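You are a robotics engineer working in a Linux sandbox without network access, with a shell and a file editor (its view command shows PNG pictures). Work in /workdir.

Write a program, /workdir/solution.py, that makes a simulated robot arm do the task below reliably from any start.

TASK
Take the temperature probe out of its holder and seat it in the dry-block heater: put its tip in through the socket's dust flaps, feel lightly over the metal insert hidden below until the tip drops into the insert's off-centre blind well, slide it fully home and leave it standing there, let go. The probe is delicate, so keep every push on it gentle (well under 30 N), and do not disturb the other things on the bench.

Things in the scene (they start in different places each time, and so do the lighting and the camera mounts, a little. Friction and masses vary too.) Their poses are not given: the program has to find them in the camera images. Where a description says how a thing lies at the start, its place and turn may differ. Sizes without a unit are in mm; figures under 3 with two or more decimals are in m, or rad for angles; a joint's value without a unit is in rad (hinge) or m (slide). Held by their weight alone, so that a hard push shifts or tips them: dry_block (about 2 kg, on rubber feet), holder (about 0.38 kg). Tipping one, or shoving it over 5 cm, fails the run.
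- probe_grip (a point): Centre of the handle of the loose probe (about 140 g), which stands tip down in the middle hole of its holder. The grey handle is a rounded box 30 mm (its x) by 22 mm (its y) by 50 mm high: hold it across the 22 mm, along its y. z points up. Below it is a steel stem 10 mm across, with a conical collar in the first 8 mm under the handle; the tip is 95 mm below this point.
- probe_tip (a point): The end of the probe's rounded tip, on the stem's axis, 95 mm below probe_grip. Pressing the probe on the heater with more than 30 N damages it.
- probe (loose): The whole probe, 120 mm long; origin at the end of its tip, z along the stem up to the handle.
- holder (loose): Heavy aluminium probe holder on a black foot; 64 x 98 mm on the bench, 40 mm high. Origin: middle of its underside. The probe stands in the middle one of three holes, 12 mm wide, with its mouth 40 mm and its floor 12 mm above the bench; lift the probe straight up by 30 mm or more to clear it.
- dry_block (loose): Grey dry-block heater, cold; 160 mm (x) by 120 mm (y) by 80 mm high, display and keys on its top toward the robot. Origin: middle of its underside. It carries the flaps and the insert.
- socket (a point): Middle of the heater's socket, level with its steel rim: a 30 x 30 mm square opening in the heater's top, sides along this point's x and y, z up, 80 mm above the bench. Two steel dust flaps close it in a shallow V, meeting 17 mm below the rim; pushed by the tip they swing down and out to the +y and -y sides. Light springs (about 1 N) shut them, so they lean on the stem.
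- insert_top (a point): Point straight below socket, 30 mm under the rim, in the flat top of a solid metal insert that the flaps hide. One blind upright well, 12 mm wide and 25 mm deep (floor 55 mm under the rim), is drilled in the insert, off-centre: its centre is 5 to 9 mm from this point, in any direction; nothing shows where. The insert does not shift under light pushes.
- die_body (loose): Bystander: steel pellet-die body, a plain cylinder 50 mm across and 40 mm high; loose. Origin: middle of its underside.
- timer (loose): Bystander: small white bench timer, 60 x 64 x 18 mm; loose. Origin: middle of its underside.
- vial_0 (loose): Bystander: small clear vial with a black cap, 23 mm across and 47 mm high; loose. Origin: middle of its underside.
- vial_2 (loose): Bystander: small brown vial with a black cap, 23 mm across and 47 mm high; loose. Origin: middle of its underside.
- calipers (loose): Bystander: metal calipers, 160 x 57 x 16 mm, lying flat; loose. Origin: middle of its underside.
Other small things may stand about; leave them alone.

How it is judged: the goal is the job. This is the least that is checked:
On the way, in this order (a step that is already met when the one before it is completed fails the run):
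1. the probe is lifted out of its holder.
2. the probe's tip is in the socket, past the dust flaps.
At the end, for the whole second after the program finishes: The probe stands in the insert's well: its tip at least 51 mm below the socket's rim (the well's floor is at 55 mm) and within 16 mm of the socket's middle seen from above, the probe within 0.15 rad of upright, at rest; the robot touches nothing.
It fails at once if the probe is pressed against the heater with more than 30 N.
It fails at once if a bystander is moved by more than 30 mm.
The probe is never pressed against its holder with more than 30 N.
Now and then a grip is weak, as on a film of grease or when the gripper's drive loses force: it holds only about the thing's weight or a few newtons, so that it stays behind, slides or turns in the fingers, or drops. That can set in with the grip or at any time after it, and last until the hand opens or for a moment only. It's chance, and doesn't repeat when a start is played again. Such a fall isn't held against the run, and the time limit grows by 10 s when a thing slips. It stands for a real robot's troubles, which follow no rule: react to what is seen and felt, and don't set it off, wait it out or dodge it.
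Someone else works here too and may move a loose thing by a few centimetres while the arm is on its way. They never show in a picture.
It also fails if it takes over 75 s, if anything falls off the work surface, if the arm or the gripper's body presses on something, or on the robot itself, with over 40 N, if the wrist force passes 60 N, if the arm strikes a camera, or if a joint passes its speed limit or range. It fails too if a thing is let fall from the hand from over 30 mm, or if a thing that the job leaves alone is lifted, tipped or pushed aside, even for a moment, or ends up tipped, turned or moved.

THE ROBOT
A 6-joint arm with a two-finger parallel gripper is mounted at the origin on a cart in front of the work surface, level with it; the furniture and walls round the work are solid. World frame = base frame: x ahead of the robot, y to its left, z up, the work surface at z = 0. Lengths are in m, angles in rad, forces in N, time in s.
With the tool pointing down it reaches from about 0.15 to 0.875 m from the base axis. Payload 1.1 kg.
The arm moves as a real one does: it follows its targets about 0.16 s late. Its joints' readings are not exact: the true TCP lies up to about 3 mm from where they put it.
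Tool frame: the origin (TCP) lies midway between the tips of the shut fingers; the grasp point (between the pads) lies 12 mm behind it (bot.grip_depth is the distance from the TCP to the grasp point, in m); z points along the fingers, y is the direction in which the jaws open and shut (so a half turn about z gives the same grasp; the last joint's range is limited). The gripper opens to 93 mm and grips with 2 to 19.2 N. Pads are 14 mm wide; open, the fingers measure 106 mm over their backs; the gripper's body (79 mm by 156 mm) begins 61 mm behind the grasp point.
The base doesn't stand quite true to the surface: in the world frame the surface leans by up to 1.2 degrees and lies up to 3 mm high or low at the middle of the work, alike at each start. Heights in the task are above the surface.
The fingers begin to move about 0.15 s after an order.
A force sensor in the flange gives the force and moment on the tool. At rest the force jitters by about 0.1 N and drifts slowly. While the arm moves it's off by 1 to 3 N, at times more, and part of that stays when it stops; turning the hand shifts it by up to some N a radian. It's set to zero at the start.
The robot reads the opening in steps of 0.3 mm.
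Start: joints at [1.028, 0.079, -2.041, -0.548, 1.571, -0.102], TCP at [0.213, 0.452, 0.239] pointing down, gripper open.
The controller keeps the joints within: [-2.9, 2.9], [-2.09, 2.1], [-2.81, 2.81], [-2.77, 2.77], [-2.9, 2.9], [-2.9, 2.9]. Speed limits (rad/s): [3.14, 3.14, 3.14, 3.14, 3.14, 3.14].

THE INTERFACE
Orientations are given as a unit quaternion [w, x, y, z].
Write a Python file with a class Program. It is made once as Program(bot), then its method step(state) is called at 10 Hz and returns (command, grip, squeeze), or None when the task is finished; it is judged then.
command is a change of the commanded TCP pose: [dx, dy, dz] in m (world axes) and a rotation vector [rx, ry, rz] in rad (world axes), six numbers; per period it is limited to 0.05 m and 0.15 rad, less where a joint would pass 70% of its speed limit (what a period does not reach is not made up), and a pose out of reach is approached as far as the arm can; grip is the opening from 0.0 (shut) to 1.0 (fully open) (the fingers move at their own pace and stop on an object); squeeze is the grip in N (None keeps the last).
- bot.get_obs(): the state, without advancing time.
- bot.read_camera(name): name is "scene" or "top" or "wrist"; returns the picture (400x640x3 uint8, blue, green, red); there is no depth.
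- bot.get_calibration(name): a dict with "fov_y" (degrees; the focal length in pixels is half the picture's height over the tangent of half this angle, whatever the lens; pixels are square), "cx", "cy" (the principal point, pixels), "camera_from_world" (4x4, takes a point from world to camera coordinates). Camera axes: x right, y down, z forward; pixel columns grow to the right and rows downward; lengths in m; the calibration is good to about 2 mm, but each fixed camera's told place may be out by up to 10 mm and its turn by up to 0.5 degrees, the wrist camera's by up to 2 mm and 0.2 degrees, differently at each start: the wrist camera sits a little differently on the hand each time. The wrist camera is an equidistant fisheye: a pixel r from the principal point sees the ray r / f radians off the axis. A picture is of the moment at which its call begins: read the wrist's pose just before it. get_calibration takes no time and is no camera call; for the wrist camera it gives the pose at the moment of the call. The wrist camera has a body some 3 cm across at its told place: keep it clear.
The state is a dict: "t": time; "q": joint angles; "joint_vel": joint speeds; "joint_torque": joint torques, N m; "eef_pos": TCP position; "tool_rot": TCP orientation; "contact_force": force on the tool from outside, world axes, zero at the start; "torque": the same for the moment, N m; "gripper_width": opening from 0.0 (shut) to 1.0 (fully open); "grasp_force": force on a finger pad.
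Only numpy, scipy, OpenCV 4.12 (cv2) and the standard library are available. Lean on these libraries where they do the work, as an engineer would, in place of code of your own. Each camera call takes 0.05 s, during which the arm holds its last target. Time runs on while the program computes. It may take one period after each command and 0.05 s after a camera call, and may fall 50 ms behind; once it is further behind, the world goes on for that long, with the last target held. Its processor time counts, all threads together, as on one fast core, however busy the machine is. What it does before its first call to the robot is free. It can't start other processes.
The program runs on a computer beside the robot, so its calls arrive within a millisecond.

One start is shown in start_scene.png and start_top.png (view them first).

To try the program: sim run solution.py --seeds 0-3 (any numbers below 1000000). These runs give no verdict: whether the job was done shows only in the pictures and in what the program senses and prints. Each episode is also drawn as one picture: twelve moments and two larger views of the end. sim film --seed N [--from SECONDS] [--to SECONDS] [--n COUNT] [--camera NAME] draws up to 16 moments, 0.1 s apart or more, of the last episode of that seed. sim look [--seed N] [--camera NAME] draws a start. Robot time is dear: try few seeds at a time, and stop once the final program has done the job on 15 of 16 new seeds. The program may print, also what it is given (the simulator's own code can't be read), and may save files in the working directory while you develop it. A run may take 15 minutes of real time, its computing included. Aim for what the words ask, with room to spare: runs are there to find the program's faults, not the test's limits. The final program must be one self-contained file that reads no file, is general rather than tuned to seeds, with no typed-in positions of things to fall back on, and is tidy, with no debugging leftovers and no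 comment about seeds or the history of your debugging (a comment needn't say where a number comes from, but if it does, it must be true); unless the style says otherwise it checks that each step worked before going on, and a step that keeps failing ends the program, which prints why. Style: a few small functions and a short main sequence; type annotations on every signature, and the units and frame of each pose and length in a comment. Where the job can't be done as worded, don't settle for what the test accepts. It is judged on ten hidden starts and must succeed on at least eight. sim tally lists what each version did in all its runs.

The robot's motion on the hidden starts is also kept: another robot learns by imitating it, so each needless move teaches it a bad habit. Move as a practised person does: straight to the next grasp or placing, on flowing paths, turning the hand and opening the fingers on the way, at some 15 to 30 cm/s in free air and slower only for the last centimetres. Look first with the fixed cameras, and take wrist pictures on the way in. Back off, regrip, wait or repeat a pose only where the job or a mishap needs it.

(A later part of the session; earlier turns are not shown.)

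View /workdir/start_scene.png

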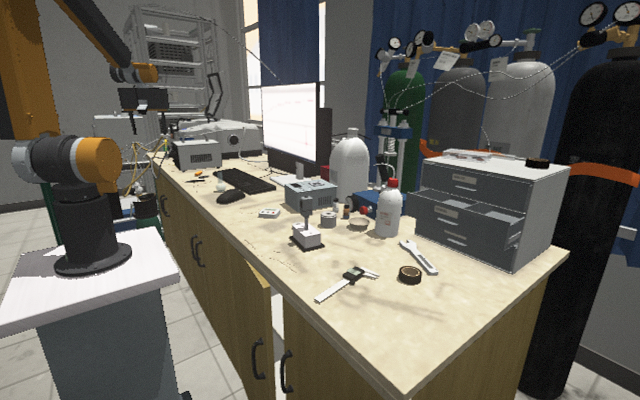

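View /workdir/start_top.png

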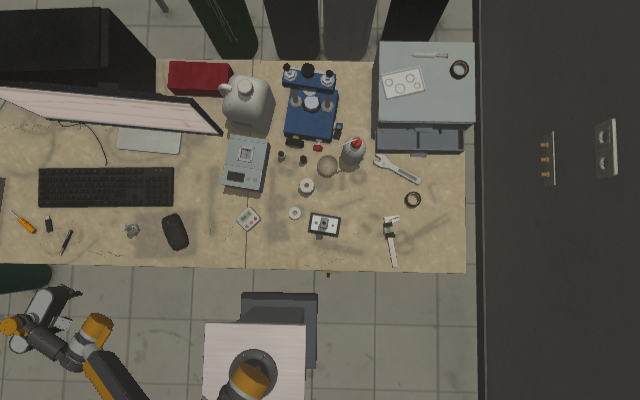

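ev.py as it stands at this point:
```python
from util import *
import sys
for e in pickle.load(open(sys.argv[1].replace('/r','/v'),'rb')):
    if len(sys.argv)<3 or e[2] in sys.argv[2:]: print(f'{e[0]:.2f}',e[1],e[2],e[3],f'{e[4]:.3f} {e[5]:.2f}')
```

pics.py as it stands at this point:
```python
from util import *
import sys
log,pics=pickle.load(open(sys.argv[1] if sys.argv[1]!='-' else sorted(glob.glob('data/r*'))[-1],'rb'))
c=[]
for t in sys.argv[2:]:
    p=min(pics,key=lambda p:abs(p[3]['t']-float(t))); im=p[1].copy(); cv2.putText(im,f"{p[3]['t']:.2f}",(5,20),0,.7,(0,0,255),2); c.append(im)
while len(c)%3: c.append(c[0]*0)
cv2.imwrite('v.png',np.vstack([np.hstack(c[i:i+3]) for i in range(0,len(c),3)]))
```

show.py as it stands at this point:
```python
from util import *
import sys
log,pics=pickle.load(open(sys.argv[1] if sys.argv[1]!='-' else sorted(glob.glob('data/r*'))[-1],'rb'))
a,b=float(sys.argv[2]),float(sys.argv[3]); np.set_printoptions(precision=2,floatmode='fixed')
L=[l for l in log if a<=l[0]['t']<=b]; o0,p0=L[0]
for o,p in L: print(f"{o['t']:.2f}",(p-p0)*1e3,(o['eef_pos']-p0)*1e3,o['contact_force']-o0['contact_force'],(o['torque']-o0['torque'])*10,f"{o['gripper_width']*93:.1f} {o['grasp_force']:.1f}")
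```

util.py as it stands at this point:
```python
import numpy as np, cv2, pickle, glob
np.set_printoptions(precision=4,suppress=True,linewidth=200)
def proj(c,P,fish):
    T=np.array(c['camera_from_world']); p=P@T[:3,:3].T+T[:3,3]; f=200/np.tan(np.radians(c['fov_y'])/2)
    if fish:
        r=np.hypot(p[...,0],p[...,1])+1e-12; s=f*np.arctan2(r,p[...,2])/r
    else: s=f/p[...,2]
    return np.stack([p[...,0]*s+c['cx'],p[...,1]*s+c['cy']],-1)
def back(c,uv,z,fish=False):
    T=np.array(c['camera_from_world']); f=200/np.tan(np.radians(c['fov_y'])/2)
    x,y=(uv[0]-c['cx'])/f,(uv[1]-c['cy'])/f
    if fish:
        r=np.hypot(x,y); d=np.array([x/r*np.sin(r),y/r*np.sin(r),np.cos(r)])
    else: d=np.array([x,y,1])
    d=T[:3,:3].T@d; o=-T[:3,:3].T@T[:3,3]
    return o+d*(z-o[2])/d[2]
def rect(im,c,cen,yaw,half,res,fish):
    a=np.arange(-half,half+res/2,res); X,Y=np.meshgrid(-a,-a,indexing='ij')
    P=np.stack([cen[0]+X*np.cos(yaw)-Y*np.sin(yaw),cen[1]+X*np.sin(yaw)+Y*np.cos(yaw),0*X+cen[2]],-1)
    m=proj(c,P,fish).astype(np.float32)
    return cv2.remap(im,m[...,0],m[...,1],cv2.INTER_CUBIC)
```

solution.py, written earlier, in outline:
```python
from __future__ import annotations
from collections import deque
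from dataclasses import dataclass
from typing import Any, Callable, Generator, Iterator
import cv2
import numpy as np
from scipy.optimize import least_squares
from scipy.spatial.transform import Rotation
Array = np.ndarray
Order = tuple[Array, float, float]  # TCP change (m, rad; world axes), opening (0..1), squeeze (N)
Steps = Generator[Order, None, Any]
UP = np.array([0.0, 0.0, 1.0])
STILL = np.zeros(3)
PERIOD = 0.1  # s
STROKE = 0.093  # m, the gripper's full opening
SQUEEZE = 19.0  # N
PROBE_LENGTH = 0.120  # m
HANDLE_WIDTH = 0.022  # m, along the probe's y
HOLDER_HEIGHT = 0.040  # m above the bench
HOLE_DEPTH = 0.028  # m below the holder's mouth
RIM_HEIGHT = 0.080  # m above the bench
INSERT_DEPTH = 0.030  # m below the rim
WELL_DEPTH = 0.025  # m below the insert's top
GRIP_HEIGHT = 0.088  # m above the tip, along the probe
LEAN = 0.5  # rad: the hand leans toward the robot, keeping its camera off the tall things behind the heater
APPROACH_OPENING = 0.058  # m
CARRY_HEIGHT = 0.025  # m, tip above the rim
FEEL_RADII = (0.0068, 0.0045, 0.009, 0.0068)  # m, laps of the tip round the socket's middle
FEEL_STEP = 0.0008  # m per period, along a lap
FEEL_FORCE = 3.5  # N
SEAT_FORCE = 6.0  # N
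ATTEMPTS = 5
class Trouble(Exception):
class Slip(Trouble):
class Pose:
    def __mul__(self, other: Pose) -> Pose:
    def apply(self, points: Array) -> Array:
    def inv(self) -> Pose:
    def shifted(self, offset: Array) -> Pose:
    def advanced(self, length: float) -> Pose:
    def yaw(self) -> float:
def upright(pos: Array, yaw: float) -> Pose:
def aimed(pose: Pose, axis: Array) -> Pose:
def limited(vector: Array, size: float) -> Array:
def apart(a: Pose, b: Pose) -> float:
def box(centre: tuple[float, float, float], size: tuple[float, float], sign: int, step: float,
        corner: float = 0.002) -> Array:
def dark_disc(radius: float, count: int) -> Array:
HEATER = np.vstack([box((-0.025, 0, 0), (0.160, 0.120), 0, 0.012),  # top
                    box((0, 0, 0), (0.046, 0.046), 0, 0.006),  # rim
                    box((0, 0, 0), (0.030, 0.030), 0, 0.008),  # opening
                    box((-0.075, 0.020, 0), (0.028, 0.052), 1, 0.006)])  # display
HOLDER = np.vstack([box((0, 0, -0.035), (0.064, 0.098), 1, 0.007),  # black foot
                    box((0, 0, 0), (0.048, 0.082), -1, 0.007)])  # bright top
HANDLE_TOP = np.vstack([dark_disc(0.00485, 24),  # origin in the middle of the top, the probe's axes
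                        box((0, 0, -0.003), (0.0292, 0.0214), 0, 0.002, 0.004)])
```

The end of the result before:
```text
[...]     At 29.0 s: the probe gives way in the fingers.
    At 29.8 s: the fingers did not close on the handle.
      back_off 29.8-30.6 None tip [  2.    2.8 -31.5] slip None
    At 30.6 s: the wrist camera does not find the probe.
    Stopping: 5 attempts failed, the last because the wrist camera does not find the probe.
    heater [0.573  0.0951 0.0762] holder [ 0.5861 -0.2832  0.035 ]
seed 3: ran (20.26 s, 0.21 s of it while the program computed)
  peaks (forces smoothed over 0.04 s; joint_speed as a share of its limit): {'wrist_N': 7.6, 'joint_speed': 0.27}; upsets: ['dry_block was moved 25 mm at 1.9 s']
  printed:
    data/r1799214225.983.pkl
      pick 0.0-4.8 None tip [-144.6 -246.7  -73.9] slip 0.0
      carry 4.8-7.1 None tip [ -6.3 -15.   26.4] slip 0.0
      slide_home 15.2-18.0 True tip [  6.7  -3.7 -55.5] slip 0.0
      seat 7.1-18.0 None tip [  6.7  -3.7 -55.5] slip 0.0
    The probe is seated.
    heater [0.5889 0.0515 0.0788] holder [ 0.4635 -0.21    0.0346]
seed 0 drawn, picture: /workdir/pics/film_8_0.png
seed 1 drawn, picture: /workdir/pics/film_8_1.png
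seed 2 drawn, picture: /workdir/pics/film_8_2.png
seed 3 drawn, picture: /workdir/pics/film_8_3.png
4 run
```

```bash
cd /workdir; python3 ev.py data/r1799214225.985.pkl | awk '$1<12'; python3 pics.py data/r1799214225.985.pkl 7 7.3 7.6 8 8.3 8.7 15.4 29.7 30.5; python3 show.py data/r1799214226.113.pkl 8.4 16.4
```

View /workdir/v.png

```text
0.00 search HEATER [0.568 0.106 0.08 ] -0.250 0.59
0.00 search HOLDER [ 0.595 -0.284  0.04 ] -0.100 0.66
2.53 search HEATER [0.56  0.102 0.08 ] -0.282 0.67
2.53 refine HEATER [0.5603 0.1026 0.0784] -0.286 0.79
2.53 search HOLDER [ 0.583 -0.282  0.04 ] -0.164 0.53
2.53 refine HOLDER [ 0.5853 -0.2858  0.0329] -0.138 0.63
2.53 search HANDLE_TOP [ 0.5941 -0.293   0.1249] -0.295 0.67
2.53 refine HANDLE_TOP [ 0.5944 -0.2946  0.1242] -0.377 0.91
2.53 refine HANDLE_TOP [ 0.5945 -0.2947  0.1241] -0.382 0.91
2.88 search HEATER [0.5603 0.1006 0.0784] -0.318 0.67
2.88 refine HEATER [0.5606 0.102  0.0789] -0.296 0.74
2.88 search HOLDER [ 0.5873 -0.2858  0.0329] -0.138 0.51
2.88 refine HOLDER [ 0.5861 -0.2861  0.0309] -0.136 0.69
2.88 search HANDLE_TOP [ 0.5949 -0.2941  0.1229] -0.295 0.75
2.88 refine HANDLE_TOP [ 0.5951 -0.2947  0.1223] -0.393 0.97
2.88 refine HANDLE_TOP [ 0.5951 -0.2947  0.1222] -0.398 0.97
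3.23 search HEATER [0.5606 0.102  0.0789] -0.264 0.53
3.23 refine HEATER [0.5617 0.1003 0.0805] -0.295 0.55
3.23 search HOLDER [ 0.5861 -0.2841  0.0309] -0.136 0.61
3.23 refine HOLDER [ 0.5867 -0.2845  0.0311] -0.132 0.78
3.23 search HANDLE_TOP [ 0.5955 -0.2917  0.1231] -0.295 0.73
3.23 refine HANDLE_TOP [ 0.5952 -0.292   0.1225] -0.371 0.72
3.23 refine HANDLE_TOP [ 0.5952 -0.292   0.1225] -0.368 0.72
3.58 search HEATER [0.5586 0.102  0.0789] -0.264 0.39
3.58 refine HEATER [0.5616 0.0922 0.0866] -0.285 0.40
3.58 search HOLDER [ 0.5867 -0.2825  0.0311] -0.132 0.67
3.58 refine HOLDER [ 0.5867 -0.2835  0.0331] -0.131 0.99
3.58 search HANDLE_TOP [ 0.5947 -0.2899  0.1251] -0.295 0.80
3.58 refine HANDLE_TOP [ 0.595  -0.2901  0.1246] -0.362 0.86
3.58 refine HANDLE_TOP [ 0.595  -0.2901  0.1245] -0.364 0.86
3.93 search HEATER [0.5626 0.102  0.0789] -0.264 0.36
3.93 refine HEATER [0.5614 0.0916 0.0858] -0.289 0.35
3.93 search HOLDER [ 0.5847 -0.2835  0.0331] -0.131 0.57
3.93 refine HOLDER [ 0.5863 -0.2831  0.034 ] -0.131 0.71
3.93 search HANDLE_TOP [ 0.5943 -0.2903  0.126 ] -0.295 0.81
3.93 refine HANDLE_TOP [ 0.5947 -0.29    0.1254] -0.383 0.97
3.93 refine HANDLE_TOP [ 0.5947 -0.29    0.1254] -0.382 0.97
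4.28 search HEATER [0.5486 0.072  0.0789] -0.746 0.25
4.28 refine HEATER [0.5457 0.07   0.0802] -0.784 0.29
4.28 search HOLDER [ 0.5863 -0.2851  0.034 ] -0.131 0.51
4.28 refine HOLDER [ 0.5861 -0.2832  0.035 ] -0.131 0.66
4.28 search HANDLE_TOP [ 0.5949 -0.2896  0.127 ] -0.295 0.75
4.28 refine HANDLE_TOP [ 0.5945 -0.2902  0.1264] -0.367 0.92
4.28 refine HANDLE_TOP [ 0.5945 -0.2902  0.1264] -0.367 0.92
5.03 refine HANDLE_TOP [ 0.5944 -0.2902  0.1275] -0.363 0.92
5.38 refine HANDLE_TOP [ 0.5944 -0.2906  0.1404] -0.371 0.97
5.73 refine HANDLE_TOP [ 0.5987 -0.2937  0.1881] -0.360 0.98
5.73 search HEATER [0.5586 0.104  0.0789] -0.264 0.40
5.73 refine HEATER [0.5616 0.0918 0.087 ] -0.286 0.41
6.08 refine HANDLE_TOP [ 0.598  -0.2658  0.2191] -0.294 0.97
6.08 search HEATER [0.5586 0.104  0.0789] -0.264 0.51
6.08 refine HEATER [0.5608 0.1005 0.0819] -0.296 0.44
6.43 refine HANDLE_TOP [ 0.5913 -0.1939  0.2224] -0.215 0.89
6.43 search HEATER [0.5586 0.102  0.0789] -0.296 0.53
6.43 refine HEATER [0.5598 0.1041 0.0795] -0.292 0.56
6.78 refine HANDLE_TOP [ 0.5835 -0.1194  0.2238] -0.153 0.98
6.78 search HEATER [0.5598 0.1061 0.0795] -0.260 0.52
6.78 refine HEATER [0.5589 0.1073 0.0772] -0.287 0.58
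7.13 refine HANDLE_TOP [ 0.5755 -0.0448  0.2241] -0.089 0.97
7.13 search HEATER [0.5589 0.1073 0.0772] -0.255 0.51
7.13 refine HEATER [0.5579 0.1058 0.0778] -0.290 0.58
7.48 refine HANDLE_TOP [0.5671 0.0296 0.2231] -0.038 0.86
7.48 search HEATER [0.5579 0.1058 0.0778] -0.257 0.51
7.48 refine HEATER [0.557  0.1062 0.076 ] -0.289 0.60
7.83 refine HANDLE_TOP [0.5595 0.0876 0.2242] 0.000 0.92
7.83 search HEATER [0.573  0.0962 0.076 ] -0.289 0.44
7.83 refine HEATER [0.5735 0.0962 0.0758] -0.292 0.51
8.18 refine HANDLE_TOP [0.5584 0.1039 0.214 ] 0.002 0.89
8.18 search HEATER [0.573  0.0942 0.076 ] -0.289 0.46
8.18 refine HEATER [0.5735 0.0951 0.076 ] -0.274 0.49
8.53 refine HANDLE_TOP [0.5613 0.104  0.1963] 0.017 0.84
8.53 search HEATER [0.573  0.0942 0.076 ] -0.289 0.46
8.53 refine HEATER [0.5734 0.0948 0.0759] -0.277 0.46
8.88 refine HANDLE_TOP [0.5625 0.1042 0.1766] 0.005 0.86
8.88 search HEATER [0.573  0.0942 0.076 ] -0.289 0.46
8.88 refine HEATER [0.5731 0.0952 0.0755] -0.293 0.50
9.43 refine HANDLE_TOP [0.563  0.1045 0.1693] 0.002 0.86
9.98 refine HANDLE_TOP [0.5631 0.1044 0.1661] 0.011 0.91
10.53 refine HANDLE_TOP [0.5637 0.1049 0.1663] 0.007 0.83
11.08 refine HANDLE_TOP [0.5631 0.1084 0.1657] 0.004 0.84
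11.63 refine HANDLE_TOP [0.563  0.1088 0.166 ] -0.005 0.73
8.47 [0.00 0.00 0.00] [-1.76  0.21 15.03] [0.00 0.00 0.00] [0.00 0.00 0.00] 21.9 18.9
8.57 [ 0.80 -0.06 -5.95] [-1.03  0.27  9.45] [ 0.17  0.00 -1.03] [ 0.01  0.21 -0.15] 21.9 18.9
8.72 [ 1.10 -0.08 -8.22] [-0.26  0.33  1.25] [ 0.54  0.32 -0.07] [-0.04  0.13 -0.06] 21.9 18.9
8.82 [ 1.10 -0.08 -8.78] [ 0.65  0.46 -2.46] [ 0.08  0.55 -0.78] [ 0.03 -0.19  0.03] 21.9 18.9
8.93 [ 1.10 -0.08 -9.18] [ 0.86  0.51 -6.37] [-0.09  0.09 -0.06] [ 0.01  0.03 -0.07] 21.9 18.9
9.03 [ 1.10 -0.08 -9.70] [ 0.97  0.55 -8.06] [-0.20 -0.19 -0.19] [-0.18  0.28 -0.03] 21.9 18.9
9.12 [  1.10  -0.08 -10.17] [ 1.12  0.58 -8.44] [-0.23  0.06 -0.02] [-0.02  0.20 -0.13] 21.9 18.9
9.28 [  1.10  -0.08 -10.63] [ 1.21  0.40 -8.94] [-0.15  0.24  0.23] [0.07 0.15 0.05] 21.9 18.9
9.38 [  1.10  -0.08 -11.16] [ 1.23  0.21 -9.36] [ 0.26  0.26 -0.08] [-0.01 -0.03 -0.11] 21.9 18.9
9.47 [  1.10  -0.08 -11.68] [ 1.21  0.17 -9.89] [ 0.26  0.11 -0.28] [-0.00  0.08 -0.05] 21.9 18.9
9.57 [  1.10  -0.08 -12.22] [  1.20   0.13 -10.44] [ 0.15  0.10 -0.55] [ 0.03  0.19 -0.06] 21.9 18.9
9.68 [  1.10  -0.08 -12.68] [  1.19   0.11 -11.01] [-0.06 -0.45 -0.22] [-0.13  0.06 -0.15] 21.9 18.9
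9.82 [  1.10  -0.08 -13.22] [  1.15   0.08 -11.77] [ 0.33 -0.28 -0.51] [-0.19  0.18 -0.05] 21.9 18.9
9.93 [  1.10  -0.08 -13.69] [  1.18   0.08 -12.08] [ 0.44 -0.15 -0.25] [-0.12  0.05 -0.07] 21.9 18.9
10.03 [  1.10  -0.08 -14.28] [  1.17   0.09 -12.57] [-0.11  0.03 -0.80] [-0.10  0.19 -0.14] 21.9 18.9
10.12 [  1.10  -0.08 -14.73] [  1.16   0.10 -13.08] [ 0.25  0.45 -0.40] [ 0.02  0.04 -0.07] 21.9 18.9
10.22 [  1.10  -0.08 -15.09] [  1.25   0.10 -13.44] [-0.17  0.27  0.57] [-0.11 -0.20 -0.14] 21.9 18.9
10.38 [  1.10  -0.08 -14.99] [  1.53   0.12 -13.60] [-0.01 -0.03  1.71] [-0.19 -0.62 -0.15] 21.9 18.9
10.47 [  1.33   0.69 -14.93] [  1.62   0.11 -13.69] [-0.12 -0.07  2.42] [-0.22 -0.97 -0.13] 21.9 18.9
10.57 [  1.46   1.48 -14.90] [  1.65   0.11 -13.72] [-0.52  0.07  2.77] [-0.30 -1.19 -0.17] 21.9 18.9
10.68 [  1.50   2.28 -14.87] [  1.80   0.09 -13.75] [-0.31  0.17  2.99] [-0.09 -1.25 -0.04] 21.9 18.9
10.78 [  1.44   3.07 -14.82] [  2.01   0.19 -13.75] [-0.51 -0.13  3.36] [-0.79 -1.51 -0.26] 21.9 18.9
10.93 [  1.29   3.86 -14.86] [  2.09   1.25 -13.79] [ 0.02 -0.61  3.05] [-1.88 -2.82 -0.67] 21.9 19.0
11.03 [  1.05   4.62 -14.79] [  2.02   2.18 -13.80] [ 0.23 -0.70  3.50] [-2.21 -3.13 -0.72] 21.9 19.0
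11.12 [  0.72   5.35 -14.77] [  1.86   3.16 -13.82] [-0.03 -1.09  3.51] [-2.46 -3.37 -0.91] 21.9 19.0
11.22 [  0.31   6.04 -14.72] [  1.70   4.00 -13.83] [ 0.20 -1.22  3.76] [-3.25 -3.76 -1.21] 21.9 19.0
11.32 [ -0.18   6.67 -14.73] [  1.57   4.67 -13.84] [-0.33 -1.79  3.58] [-4.37 -3.84 -1.51] 21.9 19.0
11.47 [ -0.74   7.24 -14.61] [  1.26   6.17 -13.87] [ 0.19 -0.98  4.27] [-2.87 -4.59 -1.00] 21.9 19.0
11.57 [ -1.37   7.74 -14.27] [  0.99   6.53 -13.97] [ 0.53 -1.13  6.30] [-3.29 -6.56 -1.19] 21.9 19.0
11.68 [ -2.04   8.16 -14.16] [  0.53   7.08 -13.96] [ 0.66 -1.51  6.39] [-3.09 -7.09 -1.06] 21.9 19.0
11.78 [ -2.77   8.50 -14.11] [ -0.14   7.70 -13.92] [ 1.24 -0.96  6.04] [-2.59 -7.08 -0.86] 21.9 19.0
11.88 [ -3.53   8.76 -14.13] [ -0.97   8.30 -13.93] [ 1.06 -0.91  5.36] [-1.98 -7.01 -0.73] 21.9 19.0
12.03 [ -3.71   8.66 -14.25] [ -2.72   8.93 -14.52] [-1.80 -0.79  4.60] [-1.34 -0.15 -0.53] 21.9 18.9
12.12 [ -3.72   8.63 -14.25] [ -3.58   8.99 -14.66] [-0.28 -0.74  4.76] [-1.83 -2.17 -0.64] 21.9 19.0
12.22 [ -3.74   8.62 -14.39] [ -3.97   8.90 -14.77] [-0.67 -0.26  3.99] [-1.93 -1.84 -0.73] 21.9 19.0
12.32 [ -3.74   8.61 -14.52] [ -4.07   8.89 -14.75] [-0.55 -0.29  3.45] [-1.85 -1.64 -0.62] 21.9 19.0
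12.43 [ -3.74   8.61 -14.69] [ -4.07   8.89 -14.73] [-0.44 -0.20  2.78] [-1.90 -1.17 -0.66] 21.9 19.0
12.57 [ -3.75   8.60 -14.77] [ -4.05   8.89 -14.68] [-0.50 -0.40  2.78] [-1.85 -0.57 -0.76] 21.9 19.0
12.68 [ -3.77   8.59 -14.95] [ -4.02   8.89 -14.58] [-0.62 -0.44  2.12] [-1.99 -0.02 -0.72] 21.9 19.0
12.78 [ -3.81   8.56 -15.11] [ -4.03   8.91 -14.57] [-0.80 -0.33  1.77] [-1.82  0.40 -0.71] 21.9 19.0
12.88 [ -3.84   8.55 -15.66] [ -3.99   8.92 -14.51] [-0.77 -0.21  1.52] [-1.86  0.92 -0.69] 21.9 19.0
12.97 [ -4.31   8.92 -15.78] [ -3.94   8.90 -14.39] [-0.48 -0.36  1.04] [-1.73  1.17 -0.67] 21.9 18.9
13.12 [ -5.10   8.99 -15.64] [ -3.79   8.92 -14.42] [-0.81 -0.38  2.39] [-1.60  0.82 -0.65] 21.9 18.9
13.22 [ -5.90   8.97 -15.61] [ -3.81   8.93 -14.49] [-1.03 -0.58  2.72] [-1.60  0.57 -0.61] 21.9 18.9
13.32 [ -6.69   8.85 -15.52] [ -4.15   8.87 -14.57] [-0.58 -0.56  3.39] [-1.14 -1.40 -0.49] 21.9 18.9
13.43 [ -6.69   8.85 -16.57] [ -5.31   8.65 -15.75] [-0.47  0.28 -0.50] [-1.43  1.82 -0.52] 21.9 18.9
13.53 [ -6.69   8.85 -17.17] [ -6.95   8.70 -17.28] [-0.12  0.29 -0.64] [-0.59  0.50 -0.20] 21.9 18.9
13.68 [ -6.69   8.85 -17.77] [ -6.96   8.91 -16.86] [ 0.09 -0.01 -0.70] [-0.83  0.57 -0.38] 21.9 18.9
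13.78 [ -6.69   8.85 -18.35] [ -6.80   8.95 -16.50] [ 0.15 -0.15 -0.66] [-0.91  0.61 -0.29] 21.9 18.9
13.88 [ -6.69   8.85 -18.87] [ -6.72   8.98 -16.63] [-0.14  0.05 -0.25] [-0.96  0.56 -0.38] 21.9 18.9
13.97 [ -6.77   8.81 -19.31] [ -6.74   8.93 -17.36] [-1.09 -0.49  0.67] [-2.00  1.09 -0.77] 21.9 19.0
14.07 [ -6.81   8.75 -19.90] [ -6.77   8.84 -18.05] [-0.68 -0.73  0.40] [-3.04  1.66 -1.21] 21.9 19.0
14.22 [ -6.89   8.67 -22.14] [ -6.88   8.78 -19.04] [-0.91 -0.94 -0.15] [-3.81  2.26 -1.41] 21.9 19.0
14.32 [ -6.98   8.53 -24.31] [ -6.86   8.77 -19.43] [-0.99 -1.31 -0.14] [-4.22  2.59 -1.53] 21.9 19.0
14.43 [ -7.12   8.31 -26.48] [ -6.87   8.77 -20.79] [-1.25 -1.94 -0.18] [-4.81  2.81 -1.85] 21.9 19.0
14.53 [ -7.25   8.10 -28.57] [ -6.96   8.75 -22.91] [-1.20 -1.81  0.39] [-4.88  2.73 -1.82] 21.9 19.0
14.62 [ -7.40   7.79 -30.84] [ -7.04   8.77 -25.06] [-1.23 -2.53 -0.36] [-5.36  2.83 -2.12] 21.9 19.0
14.78 [ -7.49   7.58 -32.96] [ -7.13   8.69 -27.77] [-0.86 -1.94  0.03] [-5.11  2.65 -1.93] 21.9 19.0
14.88 [ -7.60   7.34 -35.17] [ -7.08   8.50 -29.20] [-0.97 -2.03 -0.25] [-4.36  2.66 -1.73] 21.9 19.0
14.97 [ -7.69   7.26 -37.34] [ -7.15   8.36 -31.23] [-1.04 -0.91 -0.28] [-3.23  2.22 -1.25] 21.9 19.0
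15.07 [ -7.73   7.21 -37.86] [ -7.35   8.24 -33.48] [-0.68 -0.66  0.12] [-2.04  1.30 -0.82] 21.9 18.9
15.18 [ -7.73   7.21 -38.46] [ -7.47   8.13 -35.65] [-0.36 -0.11 -0.15] [-0.97  0.69 -0.40] 21.9 18.9
15.32 [ -7.73   7.21 -39.08] [ -7.56   7.98 -37.22] [-0.00 -0.11 -0.46] [-0.62  0.30 -0.29] 21.9 18.9
15.43 [ -7.73   7.21 -39.63] [ -7.56   7.84 -37.62] [ 0.32 -0.21 -0.24] [-0.66  0.40 -0.30] 21.9 18.9
15.53 [ -7.73   7.21 -40.26] [ -7.58   7.64 -38.21] [-0.28 -0.30 -0.63] [-0.65  0.36 -0.31] 21.9 18.9
15.62 [ -7.73   7.21 -40.61] [ -7.50   7.58 -38.53] [0.27 0.12 0.96] [-0.47 -0.32 -0.23] 21.9 18.9
15.72 [ -7.73   7.21 -39.61] [ -7.41   7.54 -38.72] [-0.03  0.03  2.87] [-0.30 -1.33 -0.17] 21.9 18.9
15.93 [ -7.73   7.21 -39.61] [ -7.31   7.54 -38.89] [-0.62  0.36  5.09] [-0.13 -2.82 -0.11] 21.9 18.9
16.02 [ -7.73   7.21 -39.61] [ -7.69   7.48 -39.75] [ 0.70 -0.00  1.21] [ 0.05 -1.29  0.03] 28.1 0.0
16.12 [ -7.73   7.21 -31.61] [ -7.78   7.48 -39.91] [0.42 0.29 0.88] [-0.01 -1.19 -0.09] 51.4 0.0
16.23 [ -7.73   7.21 -16.61] [ -7.95   7.46 -40.16] [0.26 0.29 0.66] [-0.01 -1.00 -0.16] 57.1 0.0
16.32 [-7.73  7.21 -1.61] [ -8.08   7.27 -36.54] [0.11 0.14 0.39] [ 0.01 -0.72  0.07] 57.9 0.0
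```

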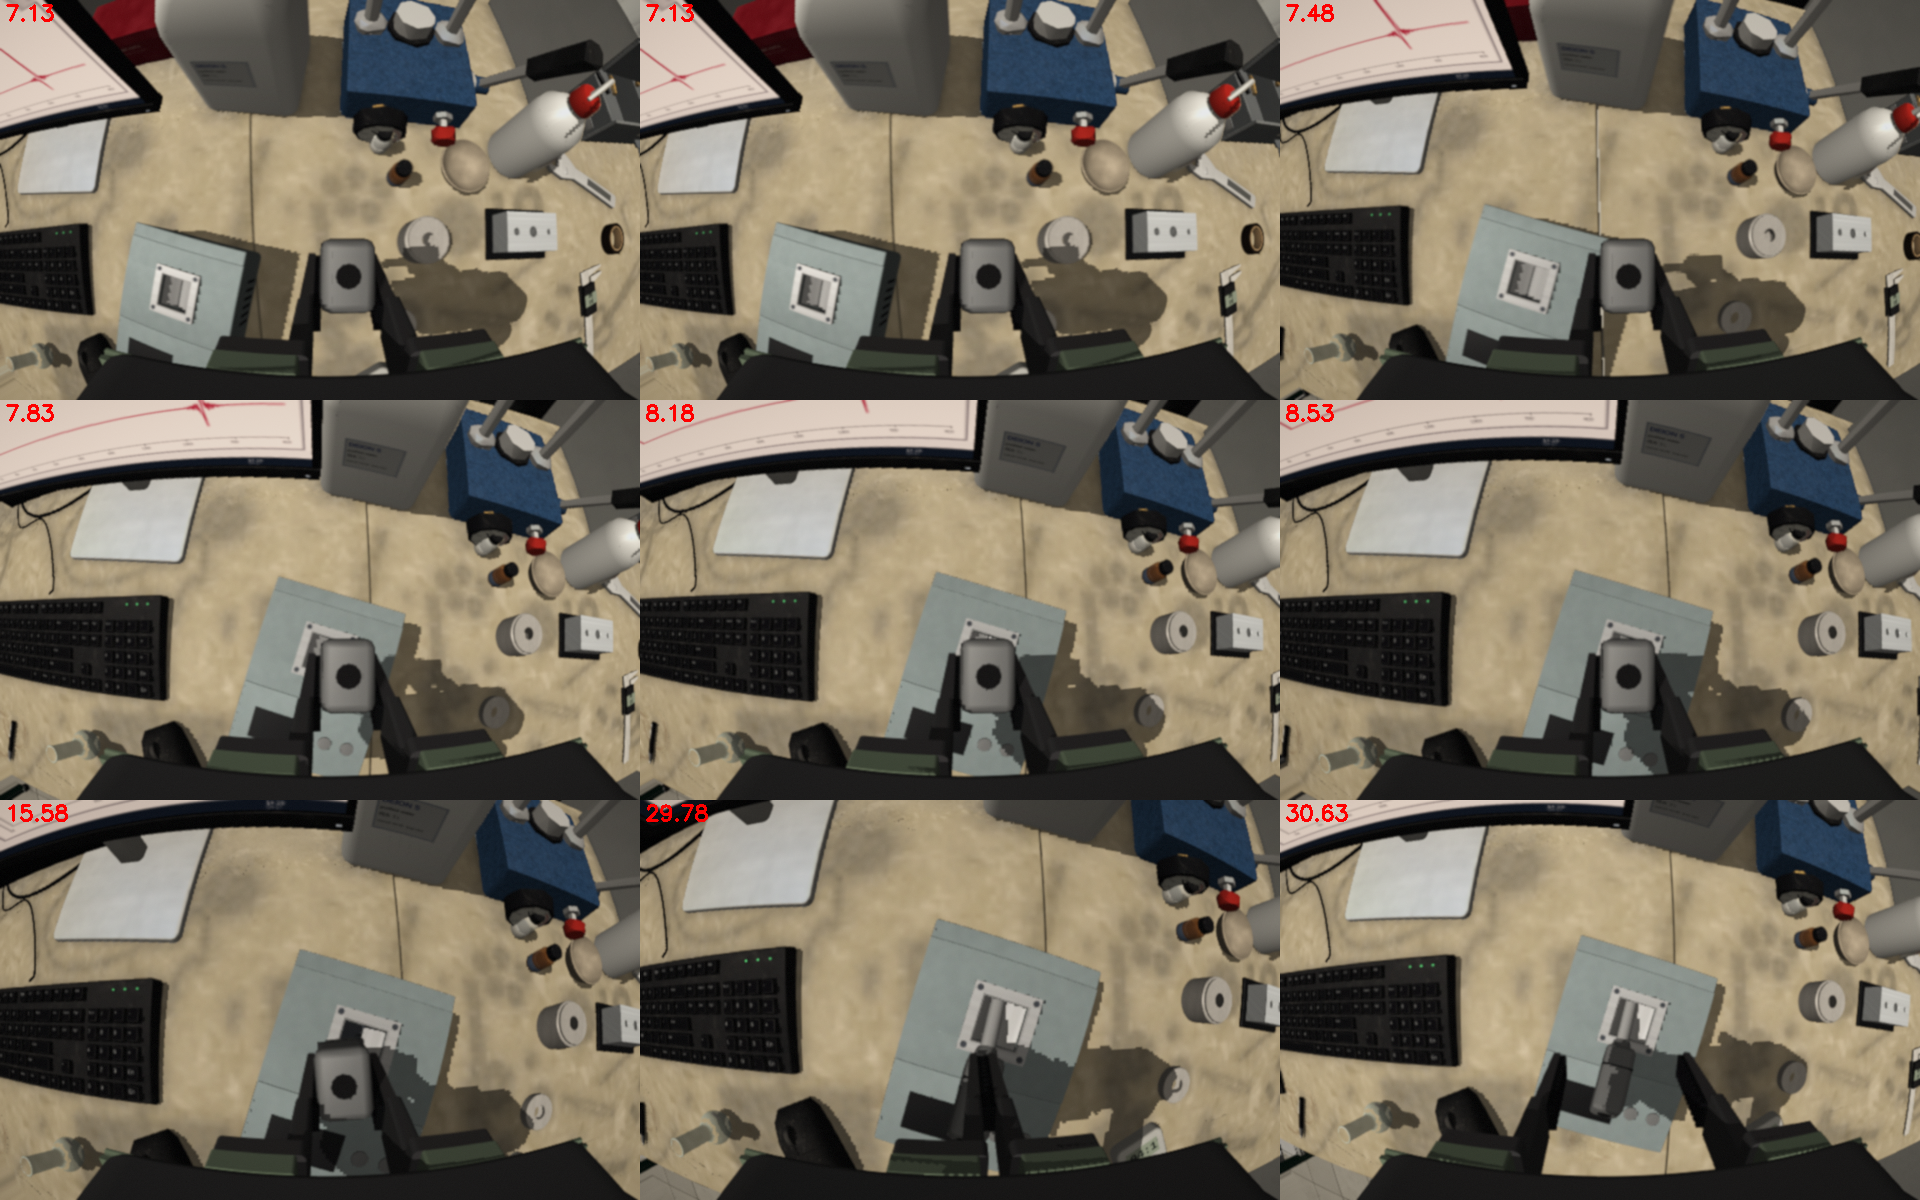

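```bash
cd /workdir; cat > t2.py <<'E'
from util import *
from solution import *
for f in sorted(glob.glob('data/r179921422*')):
    log,pics=pickle.load(open(f,'rb')); ev=pickle.load(open(f.replace('/r','/v'),'rb'))
    e=[e for e in ev if e[1]=='refine' and e[2]=='HEATER' and e[5]>.55][-1]; last=upright(e[3],e[4]); print(f,last.pos)
    for n,im,c,o in pics:
        if not 6.3<o['t']<12: continue
        v=View(im,c,True); a,s=search(v,HEATER,last,.07,.45,.002); b,q=refine(v,HEATER,a); b2,q2=refine(v,HEATER,a,True)
        print(f"{o['t']:.2f} {s:.2f}",(b.pos-last.pos)*1e3,f'{b.yaw:.3f} {q:.2f}',(b2.pos-last.pos)*1e3,f'{q2:.2f}')
E
python3 t2.py; python3 ev.py data/r1799214226.113.pkl HANDLE_TOP | awk '$1>3'
```

```text
data/r1799214225.983.pkl [0.5889 0.0515 0.0788]
6.51 0.61 [ 1.0554 -0.7019  0.9897] 0.056 0.66 [ 1.0999 -0.1652  0.    ] 0.71
6.86 0.55 [-0.0022 -0.0001 -0.0311] 0.049 0.63 [-0.0044  0.0125  0.    ] 0.60
7.21 0.37 [ 0.1194 -0.1842 -0.6234] 0.070 0.37 [ 0.2228 -0.2162  0.    ] 0.38
7.56 0.38 [ 0.3975 -0.0907 -3.0583] 0.050 0.37 [ 0.1796 -0.3085  0.    ] 0.32
7.91 0.38 [-0.3602 -0.0673 -1.4731] 0.053 0.33 [ 0.0007 -0.8812  0.    ] 0.29
8.46 0.39 [-0.5253 -0.3102 -1.4709] 0.050 0.36 [-0.4094 -1.4756  0.    ] 0.21
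9.01 0.39 [-0.4601 -0.293  -1.382 ] 0.051 0.34 [-0.6718 -0.4104  0.    ] 0.26
9.56 0.40 [-0.6151 -0.49   -1.7195] 0.054 0.31 [-0.7315 -0.9471  0.    ] 0.26
10.11 0.39 [-0.7758 -0.5705 -1.4336] 0.054 0.36 [-0.8316 -0.692   0.    ] 0.32
10.66 0.40 [-0.8047 -0.4612 -1.5384] 0.051 0.34 [-0.8318 -0.1991  0.    ] 0.33
11.21 0.38 [-0.8105  0.877   0.4977] 0.046 0.25 [-0.6585  0.4361  0.    ] 0.29
11.76 0.39 [-0.296  -0.2922 -2.2207] 0.048 0.42 [-0.3565 -0.0299  0.    ] 0.33
data/r1799214225.985.pkl [0.573  0.0951 0.0762]
6.43 0.53 [-13.8317  15.2768  -0.5824] -0.282 0.62 [-13.6523  14.6708   0.    ] 0.63
6.78 0.52 [-14.1782  12.5977   0.6168] -0.285 0.60 [-14.2549  13.1924   0.    ] 0.59
7.13 0.51 [-15.0424  10.7852   1.4125] -0.289 0.56 [-15.041   11.8451   0.    ] 0.57
7.48 0.49 [-15.9521  11.0401  -0.2445] -0.289 0.60 [-15.9413  10.9571   0.    ] 0.59
7.83 0.43 [ 0.4975  1.0414 -0.4485] -0.292 0.53 [0.4642 1.0302 0.    ] 0.52
8.18 0.46 [ 0.5294 -0.0643 -0.2672] -0.274 0.48 [ 0.5093 -0.0292  0.    ] 0.48
8.53 0.47 [ 0.4383 -0.3619 -0.5374] -0.276 0.46 [ 0.409  -0.2859  0.    ] 0.46
8.88 0.45 [ 0.1176  0.0624 -0.7685] -0.293 0.50 [ 0.0487 -0.0052  0.    ] 0.51
9.43 0.43 [ 0.083  -0.0329 -0.6865] -0.295 0.48 [-0.0594 -0.0999  0.    ] 0.50
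9.98 0.43 [ 0.1205 -0.0447 -0.7091] -0.293 0.49 [ 0.0043 -0.1019  0.    ] 0.50
10.53 0.43 [ 0.0664  0.0011 -0.7064] -0.294 0.49 [ 0.0066 -0.0883  0.    ] 0.49
11.08 0.41 [ 0.1578 -0.0315 -1.0279] -0.295 0.52 [-0.0786 -0.0907  0.    ] 0.53
11.63 0.41 [ 0.1106 -0.0153 -1.1126] -0.295 0.49 [-0.0576 -0.1758  0.    ] 0.51
data/r1799214225.988.pkl [0.5756 0.041  0.0783]
6.40 0.54 [ 1.9189 -1.7607  2.5799] 0.322 0.56 [2.245  1.5753 0.    ] 0.56
6.75 0.56 [ 1.0383 -0.5163  1.6004] 0.330 0.67 [0.9567 0.4596 0.    ] 0.67
7.10 0.54 [-0.0037  0.0128 -0.0021] 0.317 0.59 [0.0008 0.0143 0.    ] 0.60
7.45 0.42 [-0.5555  0.2215 -1.5635] 0.317 0.52 [-0.4811 -0.0999  0.    ] 0.51
7.80 0.41 [-1.3995  0.538  -1.9297] 0.310 0.48 [-0.8238  0.6458  0.    ] 0.40
8.15 0.39 [-1.5437  0.3749 -1.961 ] 0.309 0.38 [-1.3219  0.7421  0.    ] 0.35
8.50 0.37 [-1.6689  0.1101 -1.9026] 0.309 0.37 [-1.7371 -0.2869  0.    ] 0.29
9.05 0.36 [-1.722  -0.0199 -2.1701] 0.307 0.38 [-1.8689 -0.4725  0.    ] 0.26
9.60 0.36 [-1.6965 -0.0239 -2.0983] 0.307 0.34 [-1.8065 -0.5881  0.    ] 0.26
10.15 0.36 [-1.6975 -0.1002 -2.1818] 0.308 0.35 [-1.8395 -0.6486  0.    ] 0.27
10.70 0.35 [-1.6734 -0.0893 -2.2152] 0.308 0.39 [-2.2157  0.4486  0.    ] 0.29
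11.25 0.35 [-1.7277 -0.0999 -2.1954] 0.308 0.37 [-1.6238 -0.0572  0.    ] 0.30
11.80 0.39 [-1.8551  0.2427 -1.7237] 0.306 0.40 [-2.2875  0.5937  0.    ] 0.31
data/r1799214226.113.pkl [0.6297 0.099  0.0783]
6.47 0.61 [2.1846 2.8692 0.3376] -0.323 0.73 [2.1748 3.2423 0.    ] 0.75
6.83 0.63 [ 1.1854  1.4258 -0.1181] -0.327 0.69 [1.2482 1.4734 0.    ] 0.69
7.17 0.62 [ 0.5644 -0.3198  0.8736] -0.341 0.74 [0.5453 0.2808 0.    ] 0.71
7.53 0.55 [-0.0016 -0.0023 -0.0167] -0.341 0.67 [-0.0006  0.      0.    ] 0.67
7.88 0.37 [-0.285   0.203  -1.7759] -0.342 0.46 [-0.4013  0.1297  0.    ] 0.46
8.22 0.36 [-0.5033 -0.0186 -1.4088] -0.341 0.41 [ 0.2006 -0.7585  0.    ] 0.32
8.57 0.34 [-0.5927 -0.2137 -1.3936] -0.341 0.43 [-0.6017 -0.5356  0.    ] 0.33
9.12 0.31 [-0.3596 -0.3976 -2.2644] -0.346 0.34 [-0.8569 -0.7629  0.    ] 0.33
9.68 0.30 [-0.2912 -0.4868 -2.4624] -0.347 0.37 [-0.9216 -0.7824  0.    ] 0.33
10.22 0.31 [-0.7575 -0.6635 -0.8583] -0.346 0.32 [-0.9365 -0.7855  0.    ] 0.31
10.78 0.32 [-0.3359 -0.4817 -2.4595] -0.347 0.33 [-0.8787 -0.7998  0.    ] 0.33
11.32 0.32 [-0.328  -0.5605 -2.4779] -0.344 0.34 [-0.9499 -0.8498  0.    ] 0.31
11.88 0.34 [-0.467  -0.4651 -2.3766] -0.346 0.37 [-0.9977 -0.7254  0.    ] 0.33
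3.27 search HANDLE_TOP [ 0.5871 -0.1954  0.1266] -0.098 0.71
3.27 refine HANDLE_TOP [ 0.5861 -0.1946  0.1259] 0.017 0.83
3.27 refine HANDLE_TOP [ 0.5861 -0.1946  0.1261] 0.034 0.77
3.62 search HANDLE_TOP [ 0.586  -0.1957  0.128 ] -0.098 0.69
3.62 refine HANDLE_TOP [ 0.586  -0.195   0.1274] -0.146 0.70
3.62 refine HANDLE_TOP [ 0.586  -0.1951  0.1274] -0.176 0.73
3.98 search HANDLE_TOP [ 0.5858 -0.195   0.1292] -0.000 0.73
3.98 refine HANDLE_TOP [ 0.5861 -0.1954  0.1286] -0.044 0.75
3.98 refine HANDLE_TOP [ 0.5861 -0.1954  0.1286] -0.047 0.73
4.33 search HANDLE_TOP [ 0.5858 -0.195   0.1292] -0.196 0.73
4.33 refine HANDLE_TOP [ 0.5859 -0.1956  0.1286] -0.185 0.72
4.33 refine HANDLE_TOP [ 0.5859 -0.1956  0.1286] -0.186 0.70
4.67 search HANDLE_TOP [ 0.5858 -0.1958  0.1292] -0.196 0.72
4.67 refine HANDLE_TOP [ 0.586  -0.1957  0.1286] -0.165 0.73
4.67 refine HANDLE_TOP [ 0.586  -0.1957  0.1286] -0.164 0.78
5.42 refine HANDLE_TOP [ 0.5856 -0.1962  0.1286] -0.136 0.92
5.78 refine HANDLE_TOP [ 0.5856 -0.1963  0.1417] -0.139 0.88
6.12 refine HANDLE_TOP [ 0.5905 -0.1986  0.1894] -0.146 0.84
6.47 refine HANDLE_TOP [ 0.5981 -0.1695  0.2209] -0.098 0.83
6.83 refine HANDLE_TOP [ 0.6068 -0.098   0.2238] -0.053 0.94
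7.17 refine HANDLE_TOP [ 0.6151 -0.0233  0.2247] -0.014 0.95
7.53 refine HANDLE_TOP [0.6236 0.049  0.225 ] 0.017 0.89
7.88 refine HANDLE_TOP [0.629  0.0919 0.2242] 0.027 0.94
8.22 refine HANDLE_TOP [0.6316 0.0969 0.2095] 0.023 0.95
8.57 refine HANDLE_TOP [0.6341 0.0971 0.1918] 0.018 0.97
9.12 refine HANDLE_TOP [0.6362 0.0974 0.1738] 0.022 0.95
9.68 refine HANDLE_TOP [0.6363 0.097  0.1714] 0.023 0.92
10.22 refine HANDLE_TOP [0.6364 0.0969 0.1687] 0.019 0.91
10.78 refine HANDLE_TOP [0.6371 0.0971 0.1685] 0.018 0.88
11.32 refine HANDLE_TOP [0.6363 0.1019 0.1715] -0.001 0.84
11.88 refine HANDLE_TOP [0.634  0.1052 0.1688] 0.022 0.89
12.43 refine HANDLE_TOP [0.6311 0.1058 0.1679] 0.020 0.92
12.97 refine HANDLE_TOP [0.6312 0.1058 0.1681] 0.018 0.91
13.53 refine HANDLE_TOP [0.6283 0.1055 0.1648] 0.020 0.97
14.07 refine HANDLE_TOP [0.6283 0.1057 0.1641] 0.026 0.97
14.62 refine HANDLE_TOP [0.6281 0.1057 0.1573] 0.020 0.98
15.18 refine HANDLE_TOP [0.6276 0.1049 0.1467] 0.017 0.94
15.72 refine HANDLE_TOP [0.6276 0.1044 0.1436] 0.019 0.97
15.78 refine HANDLE_TOP [0.6276 0.1044 0.1434] 0.020 0.97
16.73 search HANDLE_TOP [0.6143 0.102  0.1437] -0.000 0.73
16.73 refine HANDLE_TOP [0.6144 0.1015 0.1429] -0.090 0.81
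16.73 refine HANDLE_TOP [0.6143 0.1015 0.1429] -0.091 0.81
```

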